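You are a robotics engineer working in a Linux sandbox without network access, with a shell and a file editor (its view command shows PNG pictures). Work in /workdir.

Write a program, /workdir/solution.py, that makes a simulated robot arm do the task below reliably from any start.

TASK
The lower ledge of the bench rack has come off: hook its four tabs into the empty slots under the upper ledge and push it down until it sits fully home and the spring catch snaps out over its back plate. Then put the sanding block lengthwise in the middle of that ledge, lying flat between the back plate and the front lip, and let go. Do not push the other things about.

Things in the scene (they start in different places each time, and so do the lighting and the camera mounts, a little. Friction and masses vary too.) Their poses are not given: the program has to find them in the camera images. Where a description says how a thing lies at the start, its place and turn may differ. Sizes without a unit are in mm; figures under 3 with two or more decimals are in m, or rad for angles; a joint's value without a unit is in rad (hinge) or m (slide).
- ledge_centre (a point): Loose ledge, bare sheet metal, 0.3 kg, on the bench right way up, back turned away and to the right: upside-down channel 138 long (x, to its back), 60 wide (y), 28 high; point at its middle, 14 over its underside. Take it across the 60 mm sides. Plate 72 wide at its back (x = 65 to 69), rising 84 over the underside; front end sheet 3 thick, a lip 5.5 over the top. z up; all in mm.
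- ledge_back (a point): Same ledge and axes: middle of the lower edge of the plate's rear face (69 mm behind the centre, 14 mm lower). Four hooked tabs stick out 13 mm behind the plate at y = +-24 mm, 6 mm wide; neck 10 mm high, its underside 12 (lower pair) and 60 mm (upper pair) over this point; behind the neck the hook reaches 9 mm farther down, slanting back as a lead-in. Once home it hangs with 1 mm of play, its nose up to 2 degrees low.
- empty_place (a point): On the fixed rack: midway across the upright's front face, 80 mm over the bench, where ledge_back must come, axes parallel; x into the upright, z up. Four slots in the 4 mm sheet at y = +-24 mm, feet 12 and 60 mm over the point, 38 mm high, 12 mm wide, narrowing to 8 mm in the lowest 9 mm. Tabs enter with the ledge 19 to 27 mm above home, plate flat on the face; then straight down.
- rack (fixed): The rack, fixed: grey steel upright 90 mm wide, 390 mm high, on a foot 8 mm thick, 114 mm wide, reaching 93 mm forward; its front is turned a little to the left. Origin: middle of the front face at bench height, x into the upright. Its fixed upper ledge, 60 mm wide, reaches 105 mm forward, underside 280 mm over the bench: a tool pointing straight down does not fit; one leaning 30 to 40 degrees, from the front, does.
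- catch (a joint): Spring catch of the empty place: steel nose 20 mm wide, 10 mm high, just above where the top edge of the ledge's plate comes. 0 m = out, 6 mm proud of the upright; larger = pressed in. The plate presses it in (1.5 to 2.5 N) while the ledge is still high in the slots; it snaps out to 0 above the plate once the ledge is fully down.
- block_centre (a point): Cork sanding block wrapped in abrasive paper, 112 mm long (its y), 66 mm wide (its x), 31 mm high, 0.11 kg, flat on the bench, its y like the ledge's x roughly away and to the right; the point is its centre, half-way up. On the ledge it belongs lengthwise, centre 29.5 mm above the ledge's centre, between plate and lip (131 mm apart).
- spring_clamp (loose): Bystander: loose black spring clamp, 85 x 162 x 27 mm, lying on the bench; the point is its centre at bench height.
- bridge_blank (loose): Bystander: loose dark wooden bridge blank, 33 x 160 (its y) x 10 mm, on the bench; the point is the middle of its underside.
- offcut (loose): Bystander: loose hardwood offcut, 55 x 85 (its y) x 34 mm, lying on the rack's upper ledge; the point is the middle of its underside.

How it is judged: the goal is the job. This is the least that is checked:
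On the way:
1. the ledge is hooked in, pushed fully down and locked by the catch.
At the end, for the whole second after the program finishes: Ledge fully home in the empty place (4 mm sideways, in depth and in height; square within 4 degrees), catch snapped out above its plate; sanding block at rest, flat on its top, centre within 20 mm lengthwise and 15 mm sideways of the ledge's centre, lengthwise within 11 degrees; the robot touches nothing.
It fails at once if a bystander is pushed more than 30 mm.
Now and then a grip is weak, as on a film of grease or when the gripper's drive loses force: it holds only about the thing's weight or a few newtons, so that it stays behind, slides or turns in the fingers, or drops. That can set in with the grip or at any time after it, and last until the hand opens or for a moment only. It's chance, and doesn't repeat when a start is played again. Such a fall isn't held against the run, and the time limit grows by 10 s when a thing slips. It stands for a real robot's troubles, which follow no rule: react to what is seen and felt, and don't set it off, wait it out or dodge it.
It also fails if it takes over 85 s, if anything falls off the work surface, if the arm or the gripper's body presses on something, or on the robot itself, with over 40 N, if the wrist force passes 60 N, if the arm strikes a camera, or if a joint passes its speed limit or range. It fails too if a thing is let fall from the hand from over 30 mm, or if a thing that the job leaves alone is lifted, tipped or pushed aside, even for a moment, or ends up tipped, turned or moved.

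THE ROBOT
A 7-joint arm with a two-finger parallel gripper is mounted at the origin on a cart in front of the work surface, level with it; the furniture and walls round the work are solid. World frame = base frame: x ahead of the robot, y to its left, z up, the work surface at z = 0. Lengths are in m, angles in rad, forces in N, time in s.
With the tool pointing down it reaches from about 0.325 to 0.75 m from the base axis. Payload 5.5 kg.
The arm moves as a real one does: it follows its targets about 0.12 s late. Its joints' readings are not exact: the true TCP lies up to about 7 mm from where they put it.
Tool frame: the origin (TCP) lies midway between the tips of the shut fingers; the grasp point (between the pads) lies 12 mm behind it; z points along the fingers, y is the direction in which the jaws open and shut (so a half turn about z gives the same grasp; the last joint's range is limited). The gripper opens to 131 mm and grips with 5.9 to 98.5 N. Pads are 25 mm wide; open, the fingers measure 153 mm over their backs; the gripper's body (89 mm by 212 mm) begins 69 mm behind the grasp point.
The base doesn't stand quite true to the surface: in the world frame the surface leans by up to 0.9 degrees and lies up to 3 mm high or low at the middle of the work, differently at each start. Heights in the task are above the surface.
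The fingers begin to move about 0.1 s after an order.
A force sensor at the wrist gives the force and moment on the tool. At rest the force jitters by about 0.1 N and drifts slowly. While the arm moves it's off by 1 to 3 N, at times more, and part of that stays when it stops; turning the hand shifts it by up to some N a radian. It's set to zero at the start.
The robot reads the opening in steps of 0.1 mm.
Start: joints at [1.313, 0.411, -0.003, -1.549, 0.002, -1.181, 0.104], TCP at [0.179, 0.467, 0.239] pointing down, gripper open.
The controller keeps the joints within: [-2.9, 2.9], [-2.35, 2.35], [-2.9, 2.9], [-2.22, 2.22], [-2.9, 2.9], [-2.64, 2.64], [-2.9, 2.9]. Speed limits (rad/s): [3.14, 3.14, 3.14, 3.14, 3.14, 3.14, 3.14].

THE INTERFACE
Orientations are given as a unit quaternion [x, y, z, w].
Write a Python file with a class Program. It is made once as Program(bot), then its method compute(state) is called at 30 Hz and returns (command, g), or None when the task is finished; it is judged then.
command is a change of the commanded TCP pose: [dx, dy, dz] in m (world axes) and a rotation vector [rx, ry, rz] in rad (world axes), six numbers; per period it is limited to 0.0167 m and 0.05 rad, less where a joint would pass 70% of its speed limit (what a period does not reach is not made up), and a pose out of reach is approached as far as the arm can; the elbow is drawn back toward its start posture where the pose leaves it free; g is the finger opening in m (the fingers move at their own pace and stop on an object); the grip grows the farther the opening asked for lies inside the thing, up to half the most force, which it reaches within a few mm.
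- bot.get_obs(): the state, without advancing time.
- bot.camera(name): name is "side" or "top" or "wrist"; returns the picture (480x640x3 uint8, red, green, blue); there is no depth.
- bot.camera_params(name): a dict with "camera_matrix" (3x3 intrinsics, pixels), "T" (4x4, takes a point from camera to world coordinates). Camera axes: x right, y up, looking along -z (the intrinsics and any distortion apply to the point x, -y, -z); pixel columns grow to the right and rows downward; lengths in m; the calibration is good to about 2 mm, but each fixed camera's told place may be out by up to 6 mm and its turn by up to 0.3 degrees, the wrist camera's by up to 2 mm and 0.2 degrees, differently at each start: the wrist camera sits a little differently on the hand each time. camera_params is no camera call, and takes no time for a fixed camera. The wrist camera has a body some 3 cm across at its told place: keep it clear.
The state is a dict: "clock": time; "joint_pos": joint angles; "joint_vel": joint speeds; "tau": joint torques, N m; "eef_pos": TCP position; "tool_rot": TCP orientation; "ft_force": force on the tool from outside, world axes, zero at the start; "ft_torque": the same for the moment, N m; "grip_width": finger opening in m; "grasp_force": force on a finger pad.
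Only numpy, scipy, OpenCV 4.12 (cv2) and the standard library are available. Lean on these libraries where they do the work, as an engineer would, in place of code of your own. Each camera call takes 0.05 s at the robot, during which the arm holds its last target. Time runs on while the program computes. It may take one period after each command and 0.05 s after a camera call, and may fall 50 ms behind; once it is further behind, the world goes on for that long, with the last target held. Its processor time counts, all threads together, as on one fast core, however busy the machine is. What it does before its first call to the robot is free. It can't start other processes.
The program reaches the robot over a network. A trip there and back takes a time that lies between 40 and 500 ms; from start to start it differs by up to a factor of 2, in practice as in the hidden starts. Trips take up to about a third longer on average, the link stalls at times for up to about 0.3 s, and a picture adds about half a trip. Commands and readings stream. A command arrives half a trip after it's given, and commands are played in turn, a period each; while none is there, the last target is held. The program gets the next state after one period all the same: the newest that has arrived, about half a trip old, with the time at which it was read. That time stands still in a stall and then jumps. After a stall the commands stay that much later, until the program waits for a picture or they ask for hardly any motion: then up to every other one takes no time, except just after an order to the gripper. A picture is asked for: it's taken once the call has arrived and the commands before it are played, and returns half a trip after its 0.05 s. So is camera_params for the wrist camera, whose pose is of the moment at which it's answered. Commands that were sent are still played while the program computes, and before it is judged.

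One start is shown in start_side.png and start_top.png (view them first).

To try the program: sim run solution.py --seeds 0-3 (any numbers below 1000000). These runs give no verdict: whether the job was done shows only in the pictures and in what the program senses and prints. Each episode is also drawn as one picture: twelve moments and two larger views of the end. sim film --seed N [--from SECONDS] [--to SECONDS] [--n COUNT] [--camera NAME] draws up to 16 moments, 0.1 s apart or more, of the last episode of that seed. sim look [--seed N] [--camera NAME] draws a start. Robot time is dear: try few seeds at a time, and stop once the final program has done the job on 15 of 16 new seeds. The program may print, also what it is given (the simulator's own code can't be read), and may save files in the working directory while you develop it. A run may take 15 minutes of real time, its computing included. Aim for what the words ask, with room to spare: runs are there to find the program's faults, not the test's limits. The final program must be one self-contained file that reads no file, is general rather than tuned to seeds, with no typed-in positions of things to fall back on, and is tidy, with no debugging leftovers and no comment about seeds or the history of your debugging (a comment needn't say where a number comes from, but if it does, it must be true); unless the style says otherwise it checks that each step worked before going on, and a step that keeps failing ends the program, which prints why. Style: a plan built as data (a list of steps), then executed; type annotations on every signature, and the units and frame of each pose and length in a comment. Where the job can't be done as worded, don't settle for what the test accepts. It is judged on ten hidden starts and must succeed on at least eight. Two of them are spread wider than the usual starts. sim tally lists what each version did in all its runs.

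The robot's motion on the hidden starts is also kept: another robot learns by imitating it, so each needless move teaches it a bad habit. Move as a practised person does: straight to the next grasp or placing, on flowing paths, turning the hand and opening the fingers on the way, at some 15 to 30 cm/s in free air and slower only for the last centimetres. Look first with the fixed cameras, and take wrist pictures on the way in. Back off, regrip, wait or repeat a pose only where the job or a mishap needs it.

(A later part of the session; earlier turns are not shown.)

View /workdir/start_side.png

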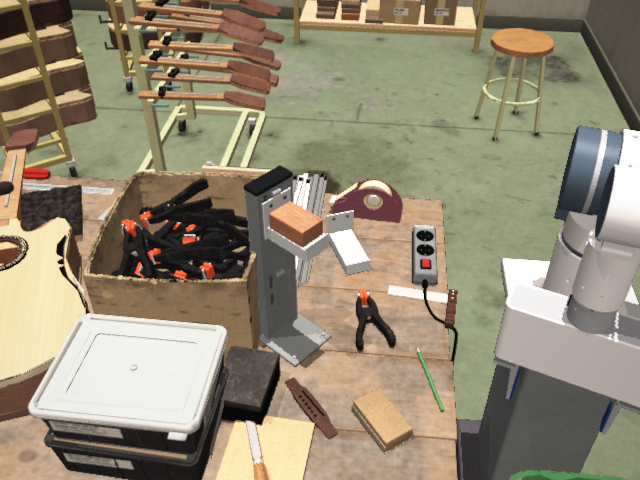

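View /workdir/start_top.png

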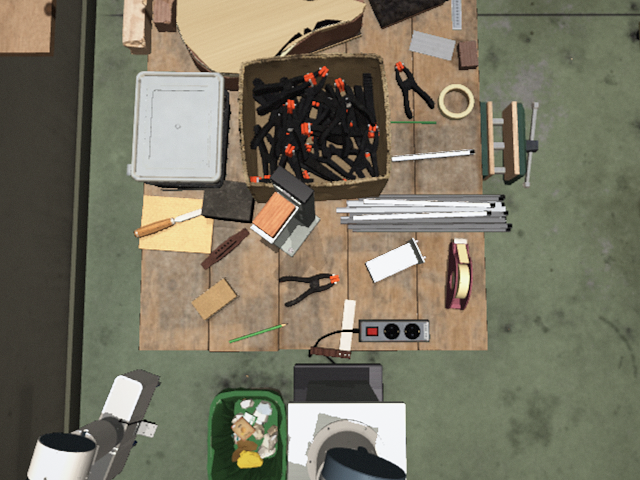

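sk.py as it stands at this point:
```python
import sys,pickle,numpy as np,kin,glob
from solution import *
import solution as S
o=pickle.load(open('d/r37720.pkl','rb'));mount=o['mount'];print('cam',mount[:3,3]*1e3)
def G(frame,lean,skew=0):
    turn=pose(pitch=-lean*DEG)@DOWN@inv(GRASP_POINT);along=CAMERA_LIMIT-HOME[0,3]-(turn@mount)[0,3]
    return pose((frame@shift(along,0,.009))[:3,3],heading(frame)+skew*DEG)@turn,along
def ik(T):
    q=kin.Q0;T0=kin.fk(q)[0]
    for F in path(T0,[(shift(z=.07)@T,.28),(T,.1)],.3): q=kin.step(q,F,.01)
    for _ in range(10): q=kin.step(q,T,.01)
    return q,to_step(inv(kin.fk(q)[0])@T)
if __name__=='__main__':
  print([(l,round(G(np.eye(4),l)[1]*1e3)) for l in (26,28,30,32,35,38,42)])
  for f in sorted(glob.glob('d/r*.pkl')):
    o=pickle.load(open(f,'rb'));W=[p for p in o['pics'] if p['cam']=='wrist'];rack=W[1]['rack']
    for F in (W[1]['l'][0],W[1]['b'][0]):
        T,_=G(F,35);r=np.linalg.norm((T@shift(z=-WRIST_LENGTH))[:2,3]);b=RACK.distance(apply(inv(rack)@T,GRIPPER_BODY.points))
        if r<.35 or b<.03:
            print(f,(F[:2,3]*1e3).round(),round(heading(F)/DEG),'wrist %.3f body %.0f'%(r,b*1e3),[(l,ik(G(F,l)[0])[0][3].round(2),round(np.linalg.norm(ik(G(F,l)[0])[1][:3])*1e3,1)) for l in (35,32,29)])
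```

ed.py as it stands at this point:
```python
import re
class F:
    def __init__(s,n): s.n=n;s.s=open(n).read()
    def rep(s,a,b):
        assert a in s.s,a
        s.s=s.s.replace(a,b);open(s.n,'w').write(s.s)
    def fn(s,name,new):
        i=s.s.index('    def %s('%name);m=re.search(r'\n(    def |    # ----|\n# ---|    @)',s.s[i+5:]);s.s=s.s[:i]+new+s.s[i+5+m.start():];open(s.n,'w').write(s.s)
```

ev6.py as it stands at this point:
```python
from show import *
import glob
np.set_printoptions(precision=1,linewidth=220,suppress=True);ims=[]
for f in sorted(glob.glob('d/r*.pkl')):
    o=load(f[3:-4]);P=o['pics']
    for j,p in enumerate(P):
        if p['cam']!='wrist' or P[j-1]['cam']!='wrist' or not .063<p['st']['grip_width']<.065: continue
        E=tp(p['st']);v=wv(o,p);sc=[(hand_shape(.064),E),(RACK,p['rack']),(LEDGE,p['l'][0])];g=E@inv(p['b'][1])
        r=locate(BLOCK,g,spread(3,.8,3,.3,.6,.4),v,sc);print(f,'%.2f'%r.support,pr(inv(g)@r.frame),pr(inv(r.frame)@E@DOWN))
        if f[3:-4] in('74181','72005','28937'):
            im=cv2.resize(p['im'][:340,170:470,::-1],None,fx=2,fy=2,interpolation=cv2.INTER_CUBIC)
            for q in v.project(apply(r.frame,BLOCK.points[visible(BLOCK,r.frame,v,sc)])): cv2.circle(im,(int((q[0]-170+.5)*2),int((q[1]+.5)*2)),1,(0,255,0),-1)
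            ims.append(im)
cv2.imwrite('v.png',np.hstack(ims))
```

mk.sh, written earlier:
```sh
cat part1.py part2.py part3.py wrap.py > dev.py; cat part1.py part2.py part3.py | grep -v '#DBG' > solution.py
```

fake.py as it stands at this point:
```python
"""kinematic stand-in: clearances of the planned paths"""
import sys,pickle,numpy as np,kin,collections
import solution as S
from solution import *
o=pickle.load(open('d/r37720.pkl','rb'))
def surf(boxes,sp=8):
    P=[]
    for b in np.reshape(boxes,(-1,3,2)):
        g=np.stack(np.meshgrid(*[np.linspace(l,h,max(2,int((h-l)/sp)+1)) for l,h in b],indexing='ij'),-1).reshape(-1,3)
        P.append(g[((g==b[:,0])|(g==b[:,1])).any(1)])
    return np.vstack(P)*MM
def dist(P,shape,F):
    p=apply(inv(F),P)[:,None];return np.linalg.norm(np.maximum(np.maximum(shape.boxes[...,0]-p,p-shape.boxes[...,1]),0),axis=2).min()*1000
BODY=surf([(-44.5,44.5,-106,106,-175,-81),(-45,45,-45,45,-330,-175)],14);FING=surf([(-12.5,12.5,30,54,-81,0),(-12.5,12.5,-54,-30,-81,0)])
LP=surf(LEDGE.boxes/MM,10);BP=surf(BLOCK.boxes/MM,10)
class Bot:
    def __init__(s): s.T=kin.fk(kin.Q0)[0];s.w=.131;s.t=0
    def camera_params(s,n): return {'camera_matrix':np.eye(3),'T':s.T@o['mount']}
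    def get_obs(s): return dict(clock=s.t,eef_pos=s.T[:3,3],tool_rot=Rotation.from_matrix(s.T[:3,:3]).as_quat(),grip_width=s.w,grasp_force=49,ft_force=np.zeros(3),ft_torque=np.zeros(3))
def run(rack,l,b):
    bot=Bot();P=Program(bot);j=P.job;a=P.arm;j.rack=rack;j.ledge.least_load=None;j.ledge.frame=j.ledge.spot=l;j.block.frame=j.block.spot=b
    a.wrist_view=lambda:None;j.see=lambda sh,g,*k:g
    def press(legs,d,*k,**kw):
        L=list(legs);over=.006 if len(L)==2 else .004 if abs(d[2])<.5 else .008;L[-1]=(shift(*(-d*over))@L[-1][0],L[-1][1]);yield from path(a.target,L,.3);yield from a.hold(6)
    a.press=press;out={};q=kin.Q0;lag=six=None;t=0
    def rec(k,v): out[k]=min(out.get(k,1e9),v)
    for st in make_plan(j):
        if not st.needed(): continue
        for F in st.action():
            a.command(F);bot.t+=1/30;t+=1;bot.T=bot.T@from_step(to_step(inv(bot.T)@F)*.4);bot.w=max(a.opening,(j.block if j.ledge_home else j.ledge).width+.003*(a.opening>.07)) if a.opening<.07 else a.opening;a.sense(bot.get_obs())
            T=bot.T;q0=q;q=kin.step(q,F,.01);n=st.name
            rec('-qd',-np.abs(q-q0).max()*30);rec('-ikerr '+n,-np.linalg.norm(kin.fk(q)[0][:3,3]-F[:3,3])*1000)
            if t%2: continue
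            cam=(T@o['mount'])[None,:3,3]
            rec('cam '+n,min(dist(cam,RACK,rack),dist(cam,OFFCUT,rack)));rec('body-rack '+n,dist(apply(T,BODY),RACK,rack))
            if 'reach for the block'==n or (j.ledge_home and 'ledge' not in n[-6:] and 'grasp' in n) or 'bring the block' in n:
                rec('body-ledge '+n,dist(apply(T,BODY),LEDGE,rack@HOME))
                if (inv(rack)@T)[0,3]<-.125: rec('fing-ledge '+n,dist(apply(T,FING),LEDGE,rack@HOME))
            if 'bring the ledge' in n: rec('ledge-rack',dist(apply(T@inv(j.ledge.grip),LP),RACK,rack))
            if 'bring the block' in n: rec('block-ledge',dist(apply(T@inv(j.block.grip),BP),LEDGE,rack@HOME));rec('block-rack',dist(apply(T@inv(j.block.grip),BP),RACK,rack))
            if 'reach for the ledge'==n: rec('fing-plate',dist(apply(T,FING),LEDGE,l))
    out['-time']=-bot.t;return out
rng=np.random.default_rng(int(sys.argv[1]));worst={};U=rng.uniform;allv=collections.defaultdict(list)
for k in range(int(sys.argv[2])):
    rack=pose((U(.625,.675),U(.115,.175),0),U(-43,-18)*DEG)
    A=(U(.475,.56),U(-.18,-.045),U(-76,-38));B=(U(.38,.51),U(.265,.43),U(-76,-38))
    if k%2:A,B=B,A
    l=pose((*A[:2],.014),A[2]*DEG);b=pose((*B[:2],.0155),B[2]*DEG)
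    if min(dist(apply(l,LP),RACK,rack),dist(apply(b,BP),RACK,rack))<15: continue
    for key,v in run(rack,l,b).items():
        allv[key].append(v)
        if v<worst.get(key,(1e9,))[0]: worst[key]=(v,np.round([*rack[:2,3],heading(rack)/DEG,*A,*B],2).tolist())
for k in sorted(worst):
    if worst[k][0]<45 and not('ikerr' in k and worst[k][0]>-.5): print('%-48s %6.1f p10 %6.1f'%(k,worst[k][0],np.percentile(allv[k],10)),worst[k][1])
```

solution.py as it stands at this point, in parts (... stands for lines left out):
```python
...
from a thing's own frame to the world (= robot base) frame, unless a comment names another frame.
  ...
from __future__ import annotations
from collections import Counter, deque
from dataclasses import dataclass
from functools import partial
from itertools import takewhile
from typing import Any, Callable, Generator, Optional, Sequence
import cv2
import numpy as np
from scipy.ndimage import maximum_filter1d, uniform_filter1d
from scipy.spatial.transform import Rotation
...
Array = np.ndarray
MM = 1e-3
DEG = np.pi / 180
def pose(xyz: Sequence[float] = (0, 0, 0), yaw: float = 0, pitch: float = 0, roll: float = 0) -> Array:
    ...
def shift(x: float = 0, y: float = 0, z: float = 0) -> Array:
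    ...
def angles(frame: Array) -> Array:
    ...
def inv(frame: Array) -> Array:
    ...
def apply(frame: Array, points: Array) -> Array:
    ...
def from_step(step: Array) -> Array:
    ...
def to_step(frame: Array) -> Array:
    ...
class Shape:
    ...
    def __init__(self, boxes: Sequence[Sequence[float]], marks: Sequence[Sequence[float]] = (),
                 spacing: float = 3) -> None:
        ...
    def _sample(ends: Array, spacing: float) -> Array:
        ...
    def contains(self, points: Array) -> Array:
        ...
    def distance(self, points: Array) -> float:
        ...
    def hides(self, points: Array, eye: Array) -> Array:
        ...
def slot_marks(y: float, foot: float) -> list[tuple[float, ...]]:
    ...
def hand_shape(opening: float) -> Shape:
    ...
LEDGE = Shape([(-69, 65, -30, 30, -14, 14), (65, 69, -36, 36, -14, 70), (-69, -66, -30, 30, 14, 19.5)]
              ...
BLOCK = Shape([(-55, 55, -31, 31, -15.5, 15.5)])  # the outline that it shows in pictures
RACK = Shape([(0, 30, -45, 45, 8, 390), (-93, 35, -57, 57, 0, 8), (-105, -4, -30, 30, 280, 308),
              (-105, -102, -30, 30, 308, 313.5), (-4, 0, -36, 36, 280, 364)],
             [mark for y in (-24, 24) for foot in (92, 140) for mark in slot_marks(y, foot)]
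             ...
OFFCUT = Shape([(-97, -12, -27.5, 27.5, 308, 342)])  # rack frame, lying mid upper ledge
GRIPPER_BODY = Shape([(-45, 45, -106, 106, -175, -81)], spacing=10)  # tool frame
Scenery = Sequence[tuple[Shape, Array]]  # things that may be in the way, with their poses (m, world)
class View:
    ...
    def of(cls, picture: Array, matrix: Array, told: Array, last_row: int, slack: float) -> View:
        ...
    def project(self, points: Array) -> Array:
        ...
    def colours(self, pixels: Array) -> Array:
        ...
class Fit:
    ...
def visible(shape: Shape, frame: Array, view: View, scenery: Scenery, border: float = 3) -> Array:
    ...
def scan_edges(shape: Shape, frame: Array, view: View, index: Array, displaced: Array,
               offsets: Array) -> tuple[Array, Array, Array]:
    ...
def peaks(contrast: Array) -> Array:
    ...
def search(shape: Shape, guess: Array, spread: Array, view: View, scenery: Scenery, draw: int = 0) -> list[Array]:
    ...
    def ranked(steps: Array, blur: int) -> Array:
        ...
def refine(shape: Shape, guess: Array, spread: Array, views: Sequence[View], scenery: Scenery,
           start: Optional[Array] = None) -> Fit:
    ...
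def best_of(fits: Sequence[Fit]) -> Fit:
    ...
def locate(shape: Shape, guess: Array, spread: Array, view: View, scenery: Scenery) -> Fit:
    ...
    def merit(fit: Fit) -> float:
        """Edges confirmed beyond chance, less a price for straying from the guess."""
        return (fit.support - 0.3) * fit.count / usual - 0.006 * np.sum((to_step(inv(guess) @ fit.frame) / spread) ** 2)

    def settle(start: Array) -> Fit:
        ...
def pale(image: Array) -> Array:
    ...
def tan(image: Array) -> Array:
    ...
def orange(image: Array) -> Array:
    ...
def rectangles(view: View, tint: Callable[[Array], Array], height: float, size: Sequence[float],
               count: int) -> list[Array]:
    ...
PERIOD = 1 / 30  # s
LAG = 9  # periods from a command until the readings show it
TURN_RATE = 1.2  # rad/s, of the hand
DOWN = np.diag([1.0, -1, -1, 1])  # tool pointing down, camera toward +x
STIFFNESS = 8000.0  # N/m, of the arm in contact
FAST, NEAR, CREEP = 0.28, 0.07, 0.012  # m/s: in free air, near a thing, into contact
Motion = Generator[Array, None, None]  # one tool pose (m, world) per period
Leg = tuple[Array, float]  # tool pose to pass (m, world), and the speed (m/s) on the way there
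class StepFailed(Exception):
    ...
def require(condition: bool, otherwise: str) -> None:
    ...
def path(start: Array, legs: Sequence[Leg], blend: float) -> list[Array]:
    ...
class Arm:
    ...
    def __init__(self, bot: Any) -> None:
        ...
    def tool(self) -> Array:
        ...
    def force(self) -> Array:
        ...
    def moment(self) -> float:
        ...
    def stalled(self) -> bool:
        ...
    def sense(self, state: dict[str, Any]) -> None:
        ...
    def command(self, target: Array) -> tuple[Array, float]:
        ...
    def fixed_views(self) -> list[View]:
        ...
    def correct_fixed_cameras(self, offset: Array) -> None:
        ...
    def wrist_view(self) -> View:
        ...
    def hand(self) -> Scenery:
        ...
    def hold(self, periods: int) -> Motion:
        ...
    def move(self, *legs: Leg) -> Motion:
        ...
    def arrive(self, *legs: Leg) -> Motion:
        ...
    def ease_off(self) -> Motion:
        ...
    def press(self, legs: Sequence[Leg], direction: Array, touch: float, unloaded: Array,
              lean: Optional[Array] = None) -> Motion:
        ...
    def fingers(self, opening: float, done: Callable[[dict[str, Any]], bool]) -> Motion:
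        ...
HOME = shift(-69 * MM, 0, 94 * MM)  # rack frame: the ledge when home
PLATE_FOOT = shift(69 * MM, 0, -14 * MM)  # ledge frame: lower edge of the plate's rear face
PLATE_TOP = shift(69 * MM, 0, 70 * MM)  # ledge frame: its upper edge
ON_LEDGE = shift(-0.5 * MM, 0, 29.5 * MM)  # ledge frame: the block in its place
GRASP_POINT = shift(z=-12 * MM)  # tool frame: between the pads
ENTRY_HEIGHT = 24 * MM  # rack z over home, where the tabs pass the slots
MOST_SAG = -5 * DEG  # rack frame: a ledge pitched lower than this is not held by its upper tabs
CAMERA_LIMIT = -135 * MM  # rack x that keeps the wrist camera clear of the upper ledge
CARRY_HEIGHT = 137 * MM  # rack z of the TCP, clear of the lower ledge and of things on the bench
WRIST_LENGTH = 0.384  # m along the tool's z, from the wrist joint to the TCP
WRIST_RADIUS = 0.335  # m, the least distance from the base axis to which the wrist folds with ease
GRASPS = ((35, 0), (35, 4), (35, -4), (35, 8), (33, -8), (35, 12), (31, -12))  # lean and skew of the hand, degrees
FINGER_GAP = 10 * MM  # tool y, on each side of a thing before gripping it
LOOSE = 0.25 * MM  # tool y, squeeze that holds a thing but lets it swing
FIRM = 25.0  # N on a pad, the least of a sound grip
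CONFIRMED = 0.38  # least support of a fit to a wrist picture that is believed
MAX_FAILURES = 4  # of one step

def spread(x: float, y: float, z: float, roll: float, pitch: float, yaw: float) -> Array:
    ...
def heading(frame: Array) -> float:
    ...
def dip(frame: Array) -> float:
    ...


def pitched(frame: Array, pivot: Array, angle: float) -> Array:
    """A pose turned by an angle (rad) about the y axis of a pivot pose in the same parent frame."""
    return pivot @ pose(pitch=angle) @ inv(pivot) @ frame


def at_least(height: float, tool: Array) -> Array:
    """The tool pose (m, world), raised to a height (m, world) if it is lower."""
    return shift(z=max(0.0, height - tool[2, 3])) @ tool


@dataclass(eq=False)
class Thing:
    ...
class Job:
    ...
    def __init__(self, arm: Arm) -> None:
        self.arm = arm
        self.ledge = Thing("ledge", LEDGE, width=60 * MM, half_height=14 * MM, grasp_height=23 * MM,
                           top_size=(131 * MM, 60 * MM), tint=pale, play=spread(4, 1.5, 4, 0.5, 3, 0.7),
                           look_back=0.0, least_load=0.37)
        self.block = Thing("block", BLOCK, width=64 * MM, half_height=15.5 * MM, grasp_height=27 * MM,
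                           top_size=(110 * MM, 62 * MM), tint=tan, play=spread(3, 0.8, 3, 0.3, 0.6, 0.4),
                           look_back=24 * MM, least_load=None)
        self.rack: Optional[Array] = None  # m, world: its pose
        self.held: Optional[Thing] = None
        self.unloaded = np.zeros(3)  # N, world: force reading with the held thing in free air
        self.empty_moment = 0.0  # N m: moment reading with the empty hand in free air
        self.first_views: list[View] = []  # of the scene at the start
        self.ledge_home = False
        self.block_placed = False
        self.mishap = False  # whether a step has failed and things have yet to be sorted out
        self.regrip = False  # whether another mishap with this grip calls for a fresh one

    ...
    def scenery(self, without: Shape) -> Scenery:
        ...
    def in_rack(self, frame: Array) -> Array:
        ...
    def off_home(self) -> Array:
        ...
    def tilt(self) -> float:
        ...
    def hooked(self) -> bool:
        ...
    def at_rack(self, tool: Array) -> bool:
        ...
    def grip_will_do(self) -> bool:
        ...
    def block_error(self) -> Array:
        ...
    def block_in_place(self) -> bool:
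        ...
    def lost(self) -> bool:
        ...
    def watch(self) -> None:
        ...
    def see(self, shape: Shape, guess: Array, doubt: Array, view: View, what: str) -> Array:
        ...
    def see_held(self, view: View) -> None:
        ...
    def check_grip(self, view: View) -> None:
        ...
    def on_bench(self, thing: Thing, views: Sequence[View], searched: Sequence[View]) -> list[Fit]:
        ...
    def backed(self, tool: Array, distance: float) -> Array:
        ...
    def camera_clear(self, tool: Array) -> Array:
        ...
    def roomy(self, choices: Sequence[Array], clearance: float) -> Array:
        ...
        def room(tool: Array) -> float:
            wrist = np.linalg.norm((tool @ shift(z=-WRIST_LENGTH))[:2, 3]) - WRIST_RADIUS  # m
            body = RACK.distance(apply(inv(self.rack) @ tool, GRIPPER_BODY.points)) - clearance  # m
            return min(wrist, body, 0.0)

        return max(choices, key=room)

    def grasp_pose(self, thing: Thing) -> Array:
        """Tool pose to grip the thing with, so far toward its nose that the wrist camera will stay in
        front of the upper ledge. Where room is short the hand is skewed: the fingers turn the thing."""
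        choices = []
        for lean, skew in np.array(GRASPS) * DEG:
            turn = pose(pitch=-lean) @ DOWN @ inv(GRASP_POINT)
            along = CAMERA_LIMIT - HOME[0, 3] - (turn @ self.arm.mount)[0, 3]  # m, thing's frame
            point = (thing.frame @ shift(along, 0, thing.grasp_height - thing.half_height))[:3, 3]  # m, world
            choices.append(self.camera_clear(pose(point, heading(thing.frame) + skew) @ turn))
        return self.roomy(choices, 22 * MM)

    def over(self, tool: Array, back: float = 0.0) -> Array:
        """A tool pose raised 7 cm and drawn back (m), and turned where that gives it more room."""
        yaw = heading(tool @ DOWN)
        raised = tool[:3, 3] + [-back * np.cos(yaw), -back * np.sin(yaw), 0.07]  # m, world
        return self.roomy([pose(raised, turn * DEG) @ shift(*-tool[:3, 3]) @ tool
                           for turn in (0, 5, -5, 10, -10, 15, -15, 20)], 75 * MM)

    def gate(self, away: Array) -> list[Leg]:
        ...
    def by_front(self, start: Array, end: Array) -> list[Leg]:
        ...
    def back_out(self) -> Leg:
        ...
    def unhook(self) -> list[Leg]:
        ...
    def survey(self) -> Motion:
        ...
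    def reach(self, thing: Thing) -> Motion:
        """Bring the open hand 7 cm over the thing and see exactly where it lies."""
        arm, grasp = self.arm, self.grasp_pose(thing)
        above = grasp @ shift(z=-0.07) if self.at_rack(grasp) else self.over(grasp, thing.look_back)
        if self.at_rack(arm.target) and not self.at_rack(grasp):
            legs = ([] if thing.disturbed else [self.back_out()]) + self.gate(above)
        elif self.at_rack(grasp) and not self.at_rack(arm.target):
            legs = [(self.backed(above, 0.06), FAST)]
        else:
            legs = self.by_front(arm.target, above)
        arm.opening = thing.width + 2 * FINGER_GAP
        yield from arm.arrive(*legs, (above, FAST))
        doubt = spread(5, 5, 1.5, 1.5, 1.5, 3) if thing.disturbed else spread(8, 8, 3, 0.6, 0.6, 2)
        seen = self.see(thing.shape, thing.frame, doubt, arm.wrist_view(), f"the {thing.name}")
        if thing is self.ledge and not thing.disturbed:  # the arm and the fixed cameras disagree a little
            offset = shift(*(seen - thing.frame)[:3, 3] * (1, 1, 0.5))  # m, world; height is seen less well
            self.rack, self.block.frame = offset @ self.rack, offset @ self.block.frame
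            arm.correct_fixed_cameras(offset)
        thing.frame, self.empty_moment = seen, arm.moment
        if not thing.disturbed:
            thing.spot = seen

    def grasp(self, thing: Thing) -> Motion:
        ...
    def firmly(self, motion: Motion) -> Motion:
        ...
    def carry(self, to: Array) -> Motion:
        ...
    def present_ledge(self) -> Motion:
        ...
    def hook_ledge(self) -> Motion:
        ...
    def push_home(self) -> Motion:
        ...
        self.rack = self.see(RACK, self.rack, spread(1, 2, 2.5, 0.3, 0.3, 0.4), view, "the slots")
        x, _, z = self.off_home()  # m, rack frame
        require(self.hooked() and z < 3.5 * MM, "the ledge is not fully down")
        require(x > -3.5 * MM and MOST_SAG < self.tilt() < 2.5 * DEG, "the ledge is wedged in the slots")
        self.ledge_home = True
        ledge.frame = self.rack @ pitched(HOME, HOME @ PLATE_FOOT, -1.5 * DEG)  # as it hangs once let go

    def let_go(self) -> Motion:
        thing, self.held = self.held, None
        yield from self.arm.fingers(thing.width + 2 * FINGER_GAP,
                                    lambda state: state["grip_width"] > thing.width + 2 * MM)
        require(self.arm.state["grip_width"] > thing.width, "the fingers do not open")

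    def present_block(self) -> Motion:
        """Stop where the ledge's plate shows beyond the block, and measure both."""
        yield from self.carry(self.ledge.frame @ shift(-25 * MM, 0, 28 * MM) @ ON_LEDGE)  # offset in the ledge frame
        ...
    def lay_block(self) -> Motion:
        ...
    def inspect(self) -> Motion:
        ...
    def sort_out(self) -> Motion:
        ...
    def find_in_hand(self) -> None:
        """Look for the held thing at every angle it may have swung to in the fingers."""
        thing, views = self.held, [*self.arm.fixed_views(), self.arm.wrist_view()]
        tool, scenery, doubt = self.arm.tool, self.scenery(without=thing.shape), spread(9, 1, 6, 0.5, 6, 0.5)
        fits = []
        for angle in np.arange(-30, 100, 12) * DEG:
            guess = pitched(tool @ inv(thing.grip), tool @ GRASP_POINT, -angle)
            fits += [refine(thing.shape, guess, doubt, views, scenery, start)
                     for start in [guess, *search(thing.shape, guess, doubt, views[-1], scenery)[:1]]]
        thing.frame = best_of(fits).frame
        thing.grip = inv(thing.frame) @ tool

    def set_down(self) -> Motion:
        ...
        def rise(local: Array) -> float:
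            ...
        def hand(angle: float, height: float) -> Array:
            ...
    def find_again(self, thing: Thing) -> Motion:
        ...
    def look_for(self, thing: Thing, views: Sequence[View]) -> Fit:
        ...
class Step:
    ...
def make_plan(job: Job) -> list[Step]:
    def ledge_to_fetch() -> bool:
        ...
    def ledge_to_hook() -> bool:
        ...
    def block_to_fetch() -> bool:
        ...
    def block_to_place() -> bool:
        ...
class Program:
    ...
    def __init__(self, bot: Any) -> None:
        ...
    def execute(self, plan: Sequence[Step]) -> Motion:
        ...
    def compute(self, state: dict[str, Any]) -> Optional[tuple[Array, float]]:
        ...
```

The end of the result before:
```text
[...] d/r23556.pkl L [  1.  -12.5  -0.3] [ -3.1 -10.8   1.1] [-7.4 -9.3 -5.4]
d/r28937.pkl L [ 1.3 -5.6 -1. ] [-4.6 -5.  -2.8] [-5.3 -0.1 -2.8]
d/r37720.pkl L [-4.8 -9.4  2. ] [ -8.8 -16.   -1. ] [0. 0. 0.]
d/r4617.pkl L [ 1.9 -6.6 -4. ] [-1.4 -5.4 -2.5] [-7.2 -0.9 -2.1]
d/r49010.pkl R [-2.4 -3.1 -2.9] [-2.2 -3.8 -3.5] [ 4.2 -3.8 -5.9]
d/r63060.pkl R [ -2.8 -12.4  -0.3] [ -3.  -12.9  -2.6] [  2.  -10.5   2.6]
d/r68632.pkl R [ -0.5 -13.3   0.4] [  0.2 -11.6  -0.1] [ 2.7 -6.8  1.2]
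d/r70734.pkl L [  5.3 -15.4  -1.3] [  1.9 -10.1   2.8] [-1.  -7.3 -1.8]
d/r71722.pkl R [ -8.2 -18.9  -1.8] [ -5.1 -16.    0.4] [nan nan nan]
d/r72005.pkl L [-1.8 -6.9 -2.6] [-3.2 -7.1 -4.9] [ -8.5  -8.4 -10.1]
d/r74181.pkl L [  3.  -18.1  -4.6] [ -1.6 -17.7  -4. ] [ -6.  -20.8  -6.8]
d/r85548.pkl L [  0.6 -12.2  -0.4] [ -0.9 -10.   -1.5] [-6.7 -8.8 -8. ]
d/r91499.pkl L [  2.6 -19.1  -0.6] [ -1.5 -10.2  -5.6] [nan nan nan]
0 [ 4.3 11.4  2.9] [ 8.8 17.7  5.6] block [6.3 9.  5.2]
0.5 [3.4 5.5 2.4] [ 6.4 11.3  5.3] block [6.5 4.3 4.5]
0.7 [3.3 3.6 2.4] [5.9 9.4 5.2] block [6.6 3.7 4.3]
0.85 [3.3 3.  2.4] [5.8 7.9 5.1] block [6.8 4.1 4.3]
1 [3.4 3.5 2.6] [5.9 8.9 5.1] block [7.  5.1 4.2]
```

```bash
cd /workdir && cat > sk2.py <<'E'
from sk import *
np.set_printoptions(precision=2,suppress=True,linewidth=200)
for x,y,h in [(.50,-.11,-45),(.51,-.06,-45),(.48,-.10,-45),(.47,-.08,-60),(.47,-.13,-42),(.47,-.06,-45),(.46,-.10,-38),(.45,-.05,-38),(.44,-.1,-50),(.44,-.05,-65)]:
    F=pose((x,y,.014),h*DEG);s=''
    for l in (40,35,31,28):
        T=G(F,l)[0];q,e=ik(T);s+=' | %d r %.3f q4 %.2f q6 %.2f err %.1f %.1f'%(l,np.linalg.norm((T@shift(z=-WRIST_LENGTH))[:2,3]),q[3],q[5],np.linalg.norm(e[:3])*1e3,np.linalg.norm(e[3:])/DEG)
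    print(x,y,h,s)
print()
for rk,l in [((.63,.12,-22),(.55,-.06,-58)),((.63,.11,-38),(.55,-.06,-50)),((.625,.11,-20),(.56,-.045,-72)),((.63,.115,-30),(.56,-.05,-45)),((.62,.10,-25),(.57,-.04,-60)),((.63,.17,-20),(.51,.27,-45)),((.63,.17,-40),(.51,.27,-70))]:
    R=pose((*rk[:2],0),rk[2]*DEG);F=pose((*l[:2],.014),l[2]*DEG)
    print(rk,l,[(a,round(RACK.distance(apply(inv(R)@G(F,a)[0],GRIPPER_BODY.points))*1e3)) for a in (30,35,38,42)],'cam',(inv(R)@G(F,35)[0]@mount)[:3,3]*1e3)
E
OMP_NUM_THREADS=1 python sk2.py
```

```text
cam [  74.45208374    0.676125   -182.19223454]
0.5 -0.11 -45  | 40 r 0.329 q4 -2.04 q6 0.22 err 0.0 0.0 | 35 r 0.334 q4 -2.06 q6 0.15 err 0.0 0.0 | 31 r 0.339 q4 -2.08 q6 0.10 err 0.0 0.0 | 28 r 0.344 q4 -2.08 q6 0.05 err 0.0 0.0
0.51 -0.06 -45  | 40 r 0.352 q4 -1.99 q6 0.10 err 0.0 0.0 | 35 r 0.356 q4 -2.02 q6 0.05 err 0.0 0.0 | 31 r 0.360 q4 -2.02 q6 0.00 err 0.0 0.0 | 28 r 0.364 q4 -2.03 q6 -0.04 err 0.0 0.0
0.48 -0.1 -45  | 40 r 0.311 q4 -2.09 q6 0.24 err 0.0 0.0 | 35 r 0.317 q4 -2.11 q6 0.17 err 0.0 0.0 | 31 r 0.321 q4 -2.12 q6 0.11 err 0.0 0.0 | 28 r 0.325 q4 -2.13 q6 0.07 err 0.0 0.0
0.47 -0.08 -60  | 40 r 0.371 q4 -1.96 q6 -0.11 err 0.0 0.0 | 35 r 0.372 q4 -1.99 q6 -0.12 err 0.0 0.0 | 31 r 0.374 q4 -2.00 q6 -0.15 err 0.0 0.0 | 28 r 0.375 q4 -2.01 q6 -0.17 err 0.0 0.0
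0.47 -0.13 -42  | 40 r 0.285 q4 -2.19 q6 0.44 err 0.0 0.0 | 35 r 0.291 q4 -2.18 q6 0.32 err 0.0 0.0 | 31 r 0.297 q4 -2.18 q6 0.23 err 0.0 0.0 | 28 r 0.302 q4 -2.18 q6 0.16 err 0.0 0.0
0.47 -0.06 -45  | 40 r 0.315 q4 -2.08 q6 0.15 err 0.0 0.0 | 35 r 0.319 q4 -2.11 q6 0.11 err 0.0 0.0 | 31 r 0.322 q4 -2.12 q6 0.06 err 0.0 0.0 | 28 r 0.326 q4 -2.13 q6 0.03 err 0.0 0.0
0.46 -0.1 -38  | 40 r 0.267 q4 -2.22 q6 0.50 err 20.3 1.7 | 35 r 0.273 q4 -2.22 q6 0.37 err 14.2 1.1 | 31 r 0.279 q4 -2.22 q6 0.27 err 9.1 0.7 | 28 r 0.284 q4 -2.22 q6 0.20 err 6.5 0.5
0.45 -0.05 -38  | 40 r 0.272 q4 -2.20 q6 0.35 err 0.0 0.0 | 35 r 0.277 q4 -2.21 q6 0.26 err 0.0 0.0 | 31 r 0.282 q4 -2.22 q6 0.19 err 0.4 0.0 | 28 r 0.286 q4 -2.22 q6 0.14 err 2.1 0.2
0.44 -0.1 -50  | 40 r 0.293 q4 -2.12 q6 0.18 err 0.0 0.0 | 35 r 0.297 q4 -2.15 q6 0.13 err 0.0 0.0 | 31 r 0.300 q4 -2.16 q6 0.09 err 0.0 0.0 | 28 r 0.303 q4 -2.17 q6 0.05 err 0.0 0.0
0.44 -0.05 -65  | 40 r 0.378 q4 -1.97 q6 -0.23 err 0.0 0.0 | 35 r 0.378 q4 -2.00 q6 -0.23 err 0.0 0.0 | 31 r 0.378 q4 -2.01 q6 -0.25 err 0.0 0.0 | 28 r 0.378 q4 -2.01 q6 -0.26 err 0.0 0.0

(0.63, 0.12, -22) (0.55, -0.06, -58) [(30, 21), (35, 21), (38, 21), (42, 21)] cam [ -60.54 -158.61  205.12]
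(0.63, 0.11, -38) (0.55, -0.06, -50) [(30, 21), (35, 21), (38, 21), (42, 21)] cam [ -23.08 -170.15  205.12]
(0.625, 0.11, -20) (0.56, -0.045, -72) [(30, 0), (35, 0), (38, 0), (42, 0)] cam [ -49.23 -116.29  205.12]
(0.63, 0.115, -30) (0.56, -0.05, -45) [(30, 17), (35, 17), (38, 17), (42, 17)] cam [ -42.05 -161.47  205.12]
(0.62, 0.1, -25) (0.57, -0.04, -60) [(30, 0), (35, 0), (38, 0), (42, 0)] cam [ -40.6  -110.71  205.12]
(0.63, 0.17, -20) (0.51, 0.27, -45) [(30, 131), (35, 126), (38, 122), (42, 118)] cam [-207.07   80.21  205.12]
(0.63, 0.17, -40) (0.51, 0.27, -70) [(30, 118), (35, 113), (38, 111), (42, 105)] cam [-213.7    31.88  205.12]
```

```bash
cd /workdir && python - <<'E'
from ed import F
f=F('part3.py')
f.rep("WRIST_RADIUS = 0.335  # m, the least distance from the base axis to which the wrist folds with ease\n","")
f.rep("GRASPS = ((35, 0), (35, 4), (35, -4), (35, 8), (33, -8), (35, 12), (31, -12))  # lean and skew of the hand, degrees","LEAN = 35 * DEG  # of the tool from straight down, back from the thing that it holds")
f.fn('roomy','''    def roomy(self, choices: Sequence[Array], clearance: float, radius: float) -> Array:
        """The first of the tool poses that has the gripper's body a clearance (m) off the rack and the
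        wrist a radius (m) off the base axis, or else the one that comes nearest to that."""
        def room(tool: Array) -> float:
            wrist = np.linalg.norm((tool @ shift(z=-WRIST_LENGTH))[:2, 3]) - radius  # m
            body = RACK.distance(apply(inv(self.rack) @ tool, GRIPPER_BODY.points)) - clearance  # m
            return min(wrist, body, 0.0)

        return max(choices, key=room)
''')
f.fn('grasp_pose','''    def grasp_pose(self, thing: Thing) -> Array:
        """Tool pose to grip the thing with, so far toward its nose that the wrist camera will stay in
        front of the upper ledge. It is askew only where there is no room for a square grip."""
        leaning = pose(pitch=-LEAN) @ DOWN @ inv(GRASP_POINT)
        along = CAMERA_LIMIT - HOME[0, 3] - (leaning @ self.arm.mount)[0, 3]  # m, thing's frame
        point = (thing.frame @ shift(along, 0, thing.grasp_height - thing.half_height))[:3, 3]  # m, world
        return self.roomy([self.camera_clear(pose(point, heading(thing.frame) + skew * DEG) @ leaning)
                           for skew in (0, 5, -5, 9, -9, 13, -13)], 14 * MM, 0.288)
''')
f.rep('''        raised = tool[:3, 3] + [-back * np.cos(yaw), -back * np.sin(yaw), 0.07]  # m, world
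        return self.roomy([pose(raised, turn * DEG) @ shift(*-tool[:3, 3]) @ tool
                           for turn in (0, 5, -5, 10, -10, 15, -15, 20)], 75 * MM)
''','''        raised = shift(-back * np.cos(yaw), -back * np.sin(yaw), 0.07) @ tool
        return self.roomy([turned(raised, raised, turn * DEG) for turn in (0, 5, -5, 10, -10, 15, -15, 20)],
                          75 * MM, 0.335)
''')
f.rep('''def at_least(''','''def turned(frame: Array, pivot: Array, angle: float) -> Array:
    """A pose (m, world) turned by an angle (rad) about the vertical through a pivot pose (m, world)."""
    return pose(pivot[:3, 3], angle) @ shift(*-pivot[:3, 3]) @ frame


def at_least(''')
f.fn('grasp','''    def close_on(self, thing: Thing) -> Motion:
        yield from self.arm.fingers(thing.width - 20 * MM, lambda state: state["grasp_force"] > FIRM)
        print('   grasp', self.arm.state["grip_width"], self.arm.state["grasp_force"]) #DBG
        require(abs(self.arm.state["grip_width"] - thing.width) < 9 * MM, f"the fingers missed the {thing.name}")

    def open_from(self, thing: Thing) -> Motion:
        gripped = self.arm.state["grip_width"]  # m
        yield from self.arm.fingers(thing.width + 2 * FINGER_GAP, lambda state: state["grip_width"] > gripped + 2 * MM)
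        require(self.arm.state["grip_width"] > gripped + 2 * MM, "the fingers do not open")

    def grasp(self, thing: Thing) -> Motion:
        """Come down on the thing, the last 25 mm slowly, and grip it. A grip that has to be askew
        would not hold, so it serves to turn the thing on the bench for a square one."""
        arm, grasp = self.arm, self.grasp_pose(thing)
        yield from arm.move((shift(z=0.025) @ grasp, 0.16), (grasp, NEAR))
        yield from self.close_on(thing)
        skew, pivot = heading(grasp @ DOWN) - heading(thing.frame), grasp @ GRASP_POINT
        thing.frame = turned(thing.frame, pivot, skew)
        if abs(skew) > DEG and arm.state["grip_width"] > thing.width + 0.5 * MM:
            yield from arm.arrive((turned(grasp, pivot, skew), NEAR))
            yield from self.open_from(thing)
            yield from arm.arrive((grasp, NEAR))
            yield from self.close_on(thing)
        local = inv(thing.frame) @ arm.tool  # m, thing's frame; the fingers centre the thing
        thing.grip = pose((local[0, 3], 0, local[2, 3]), pitch=dip(local @ DOWN)) @ DOWN
        self.held, self.regrip = thing, False
        require((thing is self.ledge and self.hooked()) or self.grip_will_do(), f"the {thing.name} is not lying flat")
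''')
f.fn('let_go','''    def let_go(self) -> Motion:
        thing, self.held = self.held, None
        yield from self.open_from(thing)
''')
f.rep("play=spread(4, 1.5, 4, 0.5, 3, 0.7)","play=spread(4, 2, 4, 0.5, 3, 1.2)")
f.rep("play=spread(3, 0.8, 3, 0.3, 0.6, 0.4)","play=spread(3, 1, 3, 0.3, 0.6, 0.8)")
f.rep("offset = shift(*(seen - thing.frame)[:3, 3] * (1, 1, 0.5))  # m, world; height is seen less well","offset = shift(*(seen - thing.frame)[:3, 3] * 0.8)  # m, world: most of that holds elsewhere too")
f.rep("spread(9, 1, 6, 0.5, 6, 0.5)","spread(9, 2, 6, 0.7, 6, 1.5)")
f.rep('''        thing.frame = best_of(fits).frame
''','''        between_pads = [fit for fit in fits if fit.support > 0.3
                        and thing.shape.distance((inv(fit.frame) @ tool @ GRASP_POINT)[None, :3, 3]) < 8 * MM]
        thing.frame = best_of(between_pads).frame if between_pads else tool @ inv(thing.grip)
''')
g=F('part1.py');g.rep('''        return (fit.support - 0.3) * fit.count / usual - 0.006 * np.sum((to_step(inv(guess) @ fit.frame) / spread) ** 2)
''','''        stray = np.sum((to_step(inv(guess) @ fit.frame) / spread) ** 2)
        return (fit.support - 0.3) * fit.count / usual - 0.006 * stray
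''')
E
sh mk.sh; awk 'length>120{print FILENAME": "FNR}' solution.py; python -m pyflakes solution.py; OMP_NUM_THREADS=1 python ev6.py | cut -c1-70; sed -i 's/U(.475,.56),U(-.18,-.045),U(-76,-38)/U(.46,.565),U(-.18,-.04),U(-78,-38)/' fake.py; for s in 3 4 5; do OMP_NUM_THREADS=1 python fake.py $s 40 > f$s.txt & done; wait; cat f3.txt f4.txt f5.txt | grep -v "cam \|let go\|withdraw\|lay the\|push\|hook" | sort
```

```text
d/r10476.pkl 0.57 [-3.7 -1.2 -1.3  0.  -0.   0. ] [-18.7   1.3  -1.   
d/r10476.pkl 0.71 [ 2.2 -1.7 -0.5  0.1 -0.1  0. ] [-24.6   1.7  -1.6  
d/r2043.pkl 0.66 [-0.2 -0.1  0.1 -0.  -0.  -0. ] [-23.9   1.3   2.8   
d/r22039.pkl 0.52 [ 0.  -0.7  0.9  0.1 -0.  -0. ] [-22.9   0.7  -3.5  
d/r23556.pkl 0.65 [-2.8 -0.2  3.9  0.3  0.  -0. ] [-19.7   0.3  -6.2  
d/r23556.pkl 0.80 [ 0.7  0.1 -1.8  0.1 -0.1 -0. ] [-19.5   0.5  -8.   
d/r28937.pkl 0.80 [-1.3 -0.8  2.4  0.2  0.  -0. ] [-20.7   0.9  -0.   
d/r37720.pkl 0.62 [ 0.2 -1.3 -1.3  0.1  0.   0. ] [-17.    1.3  -2.2  
d/r4617.pkl 0.59 [-8.4  0.1 -0.8  0.1 -0.  -0. ] [-14.1  -0.   -1.7  -
d/r4617.pkl 0.53 [ 1.1  0.  -2.4 -0.   0.1 -0. ] [-16.9   0.9   1.1   
d/r4617.pkl 0.52 [ 1.1 -0.3 -1.8  0.   0.   0. ] [-30.7  -1.2   8.3  -
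d/r49010.pkl 0.66 [-4.2 -0.1  3.1  0.4  0.1 -0. ] [-18.2   0.3  -5.5  
d/r63060.pkl 0.55 [-1.4  0.8  0.1  0.3 -0.  -0. ] [-21.1  -0.7  -2.4  
d/r68632.pkl 0.64 [-0.2 -0.8  0.3  0.5  0.1 -0. ] [-22.4   1.   -2.8  
d/r70734.pkl 0.62 [ 0.2  0.1  1.7  0.3 -0.1 -0. ] [-22.4  -0.   -0.7  
d/r72005.pkl 0.77 [-0.6 -0.6  2.9  0.3  0.1 -0. ] [-20.8   0.7  -1.6  
d/r74181.pkl 0.43 [ 1.6 -0.9 -1.2  0.4 -0.1 -0. ] [-23.1   1.1   2.9  
d/r85548.pkl 0.51 [ 2.  -0.4  0.1  0.3 -0.1 -0. ] [-24.5   0.6  -2.3  
-ikerr bring the block over the ledge              -4.2 p10   -0.0 [0.64, 0.13, -22.82, 0.5, 0.3, -73.01, 0.47, -0.13, -42.94]
-ikerr grasp the block                             -1.0 p10   -0.0 [0.64, 0.14, -25.03, 0.51, 0.29, -71.62, 0.47, -0.06, -42.95]
-ikerr grasp the block                            -21.2 p10   -0.0 [0.65, 0.15, -31.67, 0.41, 0.39, -66.46, 0.49, -0.11, -41.1]
-ikerr grasp the block                            -23.6 p10   -0.0 [0.64, 0.13, -22.82, 0.5, 0.3, -73.01, 0.47, -0.13, -42.94]
-qd                                                -1.6 p10   -1.5 [0.63, 0.15, -20.45, 0.55, -0.16, -53.01, 0.5, 0.3, -60.24]
-qd                                                -1.6 p10   -1.5 [0.64, 0.13, -22.82, 0.5, 0.3, -73.01, 0.47, -0.13, -42.94]
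-qd                                                -1.8 p10   -1.5 [0.66, 0.13, -18.24, 0.44, 0.31, -74.23, 0.54, -0.05, -66.24]
-time                                             -20.3 p10  -20.0 [0.65, 0.15, -40.83, 0.49, -0.16, -45.21, 0.4, 0.37, -72.64]
-time                                             -20.5 p10  -20.2 [0.65, 0.14, -32.14, 0.56, -0.15, -72.07, 0.38, 0.41, -38.43]
-time                                             -20.6 p10  -20.0 [0.63, 0.17, -36.9, 0.55, -0.18, -75.68, 0.39, 0.42, -44.94]
block-ledge                                         1.0 p10   13.9 [0.65, 0.17, -42.09, 0.5, -0.12, -50.61, 0.47, 0.27, -72.28]
block-ledge                                         3.7 p10   13.4 [0.63, 0.15, -36.76, 0.5, -0.07, -62.07, 0.48, 0.27, -38.03]
block-ledge                                        10.6 p10   14.6 [0.65, 0.14, -36.46, 0.52, -0.14, -53.25, 0.46, 0.28, -59.19]
block-rack                                         32.1 p10   39.0 [0.63, 0.15, -20.45, 0.55, -0.16, -53.01, 0.5, 0.3, -60.24]
block-rack                                         37.6 p10   39.0 [0.65, 0.17, -42.09, 0.5, -0.12, -50.61, 0.47, 0.27, -72.28]
block-rack                                         39.0 p10   39.0 [0.64, 0.15, -20.85, 0.47, 0.39, -40.24, 0.5, -0.13, -61.33]
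body-ledge bring the block over the ledge           1.4 p10   56.4 [0.66, 0.13, -18.24, 0.44, 0.31, -74.23, 0.54, -0.05, -66.24]
body-ledge bring the block over the ledge           8.9 p10   48.7 [0.64, 0.14, -23.81, 0.43, 0.29, -41.99, 0.54, -0.05, -61.93]
body-ledge bring the block over the ledge          19.4 p10   54.0 [0.64, 0.14, -21.76, 0.45, 0.38, -74.03, 0.56, -0.08, -69.45]
body-ledge grasp the block                          1.5 p10   76.5 [0.66, 0.13, -18.24, 0.44, 0.31, -74.23, 0.54, -0.05, -66.24]
body-ledge grasp the block                          8.9 p10   48.7 [0.64, 0.14, -23.81, 0.43, 0.29, -41.99, 0.54, -0.05, -61.93]
body-ledge grasp the block                         19.4 p10   57.9 [0.64, 0.14, -21.76, 0.45, 0.38, -74.03, 0.56, -0.08, -69.45]
body-ledge reach for the block                     22.7 p10   36.7 [0.66, 0.13, -18.24, 0.44, 0.31, -74.23, 0.54, -0.05, -66.24]
body-ledge reach for the block                     28.6 p10   36.7 [0.64, 0.14, -23.81, 0.43, 0.29, -41.99, 0.54, -0.05, -61.93]
body-ledge reach for the block                     36.7 p10   36.7 [0.67, 0.12, -41.22, 0.46, 0.39, -73.35, 0.54, -0.11, -61.0]
body-rack bring the block over the ledge            3.0 p10   29.2 [0.66, 0.13, -18.24, 0.44, 0.31, -74.23, 0.54, -0.05, -66.24]
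body-rack bring the block over the ledge           10.7 p10   26.7 [0.64, 0.14, -21.76, 0.45, 0.38, -74.03, 0.56, -0.08, -69.45]
body-rack bring the block over the ledge           19.3 p10   27.8 [0.63, 0.17, -42.89, 0.4, 0.34, -59.58, 0.56, -0.09, -67.68]
body-rack bring the ledge before the slots          4.8 p10   35.1 [0.63, 0.15, -25.38, 0.56, -0.09, -72.66, 0.44, 0.35, -56.99]
body-rack bring the ledge before the slots          5.0 p10   25.1 [0.65, 0.13, -24.64, 0.56, -0.1, -74.65, 0.49, 0.38, -57.39]
body-rack bring the ledge before the slots         21.4 p10   29.6 [0.65, 0.14, -32.14, 0.56, -0.15, -72.07, 0.38, 0.41, -38.43]
body-rack grasp the block                          11.1 p10   70.4 [0.64, 0.14, -21.76, 0.45, 0.38, -74.03, 0.56, -0.08, -69.45]
body-rack grasp the block                          16.3 p10   77.4 [0.66, 0.13, -18.24, 0.44, 0.31, -74.23, 0.54, -0.05, -66.24]
body-rack grasp the block                          33.1 p10   71.0 [0.64, 0.14, -23.81, 0.43, 0.29, -41.99, 0.54, -0.05, -61.93]
body-rack grasp the ledge                           5.5 p10   52.5 [0.65, 0.13, -24.64, 0.56, -0.1, -74.65, 0.49, 0.38, -57.39]
body-rack grasp the ledge                           7.1 p10   65.5 [0.63, 0.15, -25.38, 0.56, -0.09, -72.66, 0.44, 0.35, -56.99]
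body-rack reach for the block                       3.0 p10   31.4 [0.66, 0.13, -18.24, 0.44, 0.31, -74.23, 0.54, -0.05, -66.24]
body-rack reach for the block                      11.8 p10   30.1 [0.64, 0.14, -21.76, 0.45, 0.38, -74.03, 0.56, -0.08, -69.45]
body-rack reach for the block                      21.6 p10   37.3 [0.64, 0.14, -23.81, 0.43, 0.29, -41.99, 0.54, -0.05, -61.93]
body-rack reach for the ledge                      11.1 p10   30.2 [0.63, 0.13, -21.47, 0.48, -0.08, -68.02, 0.39, 0.3, -50.24]
body-rack reach for the ledge                      12.5 p10   31.3 [0.63, 0.16, -19.56, 0.52, -0.18, -75.43, 0.43, 0.4, -67.0]
body-rack reach for the ledge                      24.3 p10   46.7 [0.63, 0.15, -25.38, 0.56, -0.09, -72.66, 0.44, 0.35, -56.99]
fing-ledge bring the block over the ledge          29.4 p10   29.4 [0.64, 0.12, -29.46, 0.51, -0.18, -71.76, 0.5, 0.29, -61.81]
fing-ledge bring the block over the ledge          29.4 p10   29.4 [0.67, 0.17, -25.36, 0.55, -0.13, -47.97, 0.43, 0.42, -46.61]
fing-ledge bring the block over the ledge          29.4 p10   29.5 [0.64, 0.13, -39.92, 0.49, -0.1, -48.76, 0.42, 0.32, -45.49]
fing-ledge reach for the block                     16.7 p10   17.4 [0.63, 0.15, -36.76, 0.5, -0.07, -62.07, 0.48, 0.27, -38.03]
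fing-ledge reach for the block                     16.8 p10   17.3 [0.65, 0.12, -31.91, 0.55, -0.1, -39.41, 0.38, 0.32, -46.78]
fing-ledge reach for the block                     17.1 p10   17.3 [0.65, 0.12, -32.24, 0.56, -0.12, -46.89, 0.5, 0.27, -49.7]
ledge-rack                                         17.6 p10   28.0 [0.64, 0.14, -41.74, 0.49, 0.27, -54.84, 0.46, -0.11, -58.91]
ledge-rack                                         21.6 p10   28.0 [0.64, 0.14, -25.03, 0.51, 0.29, -71.62, 0.47, -0.06, -42.95]
ledge-rack                                         28.0 p10   28.0 [0.65, 0.15, -30.88, 0.47, -0.05, -39.21, 0.49, 0.32, -51.91]
```

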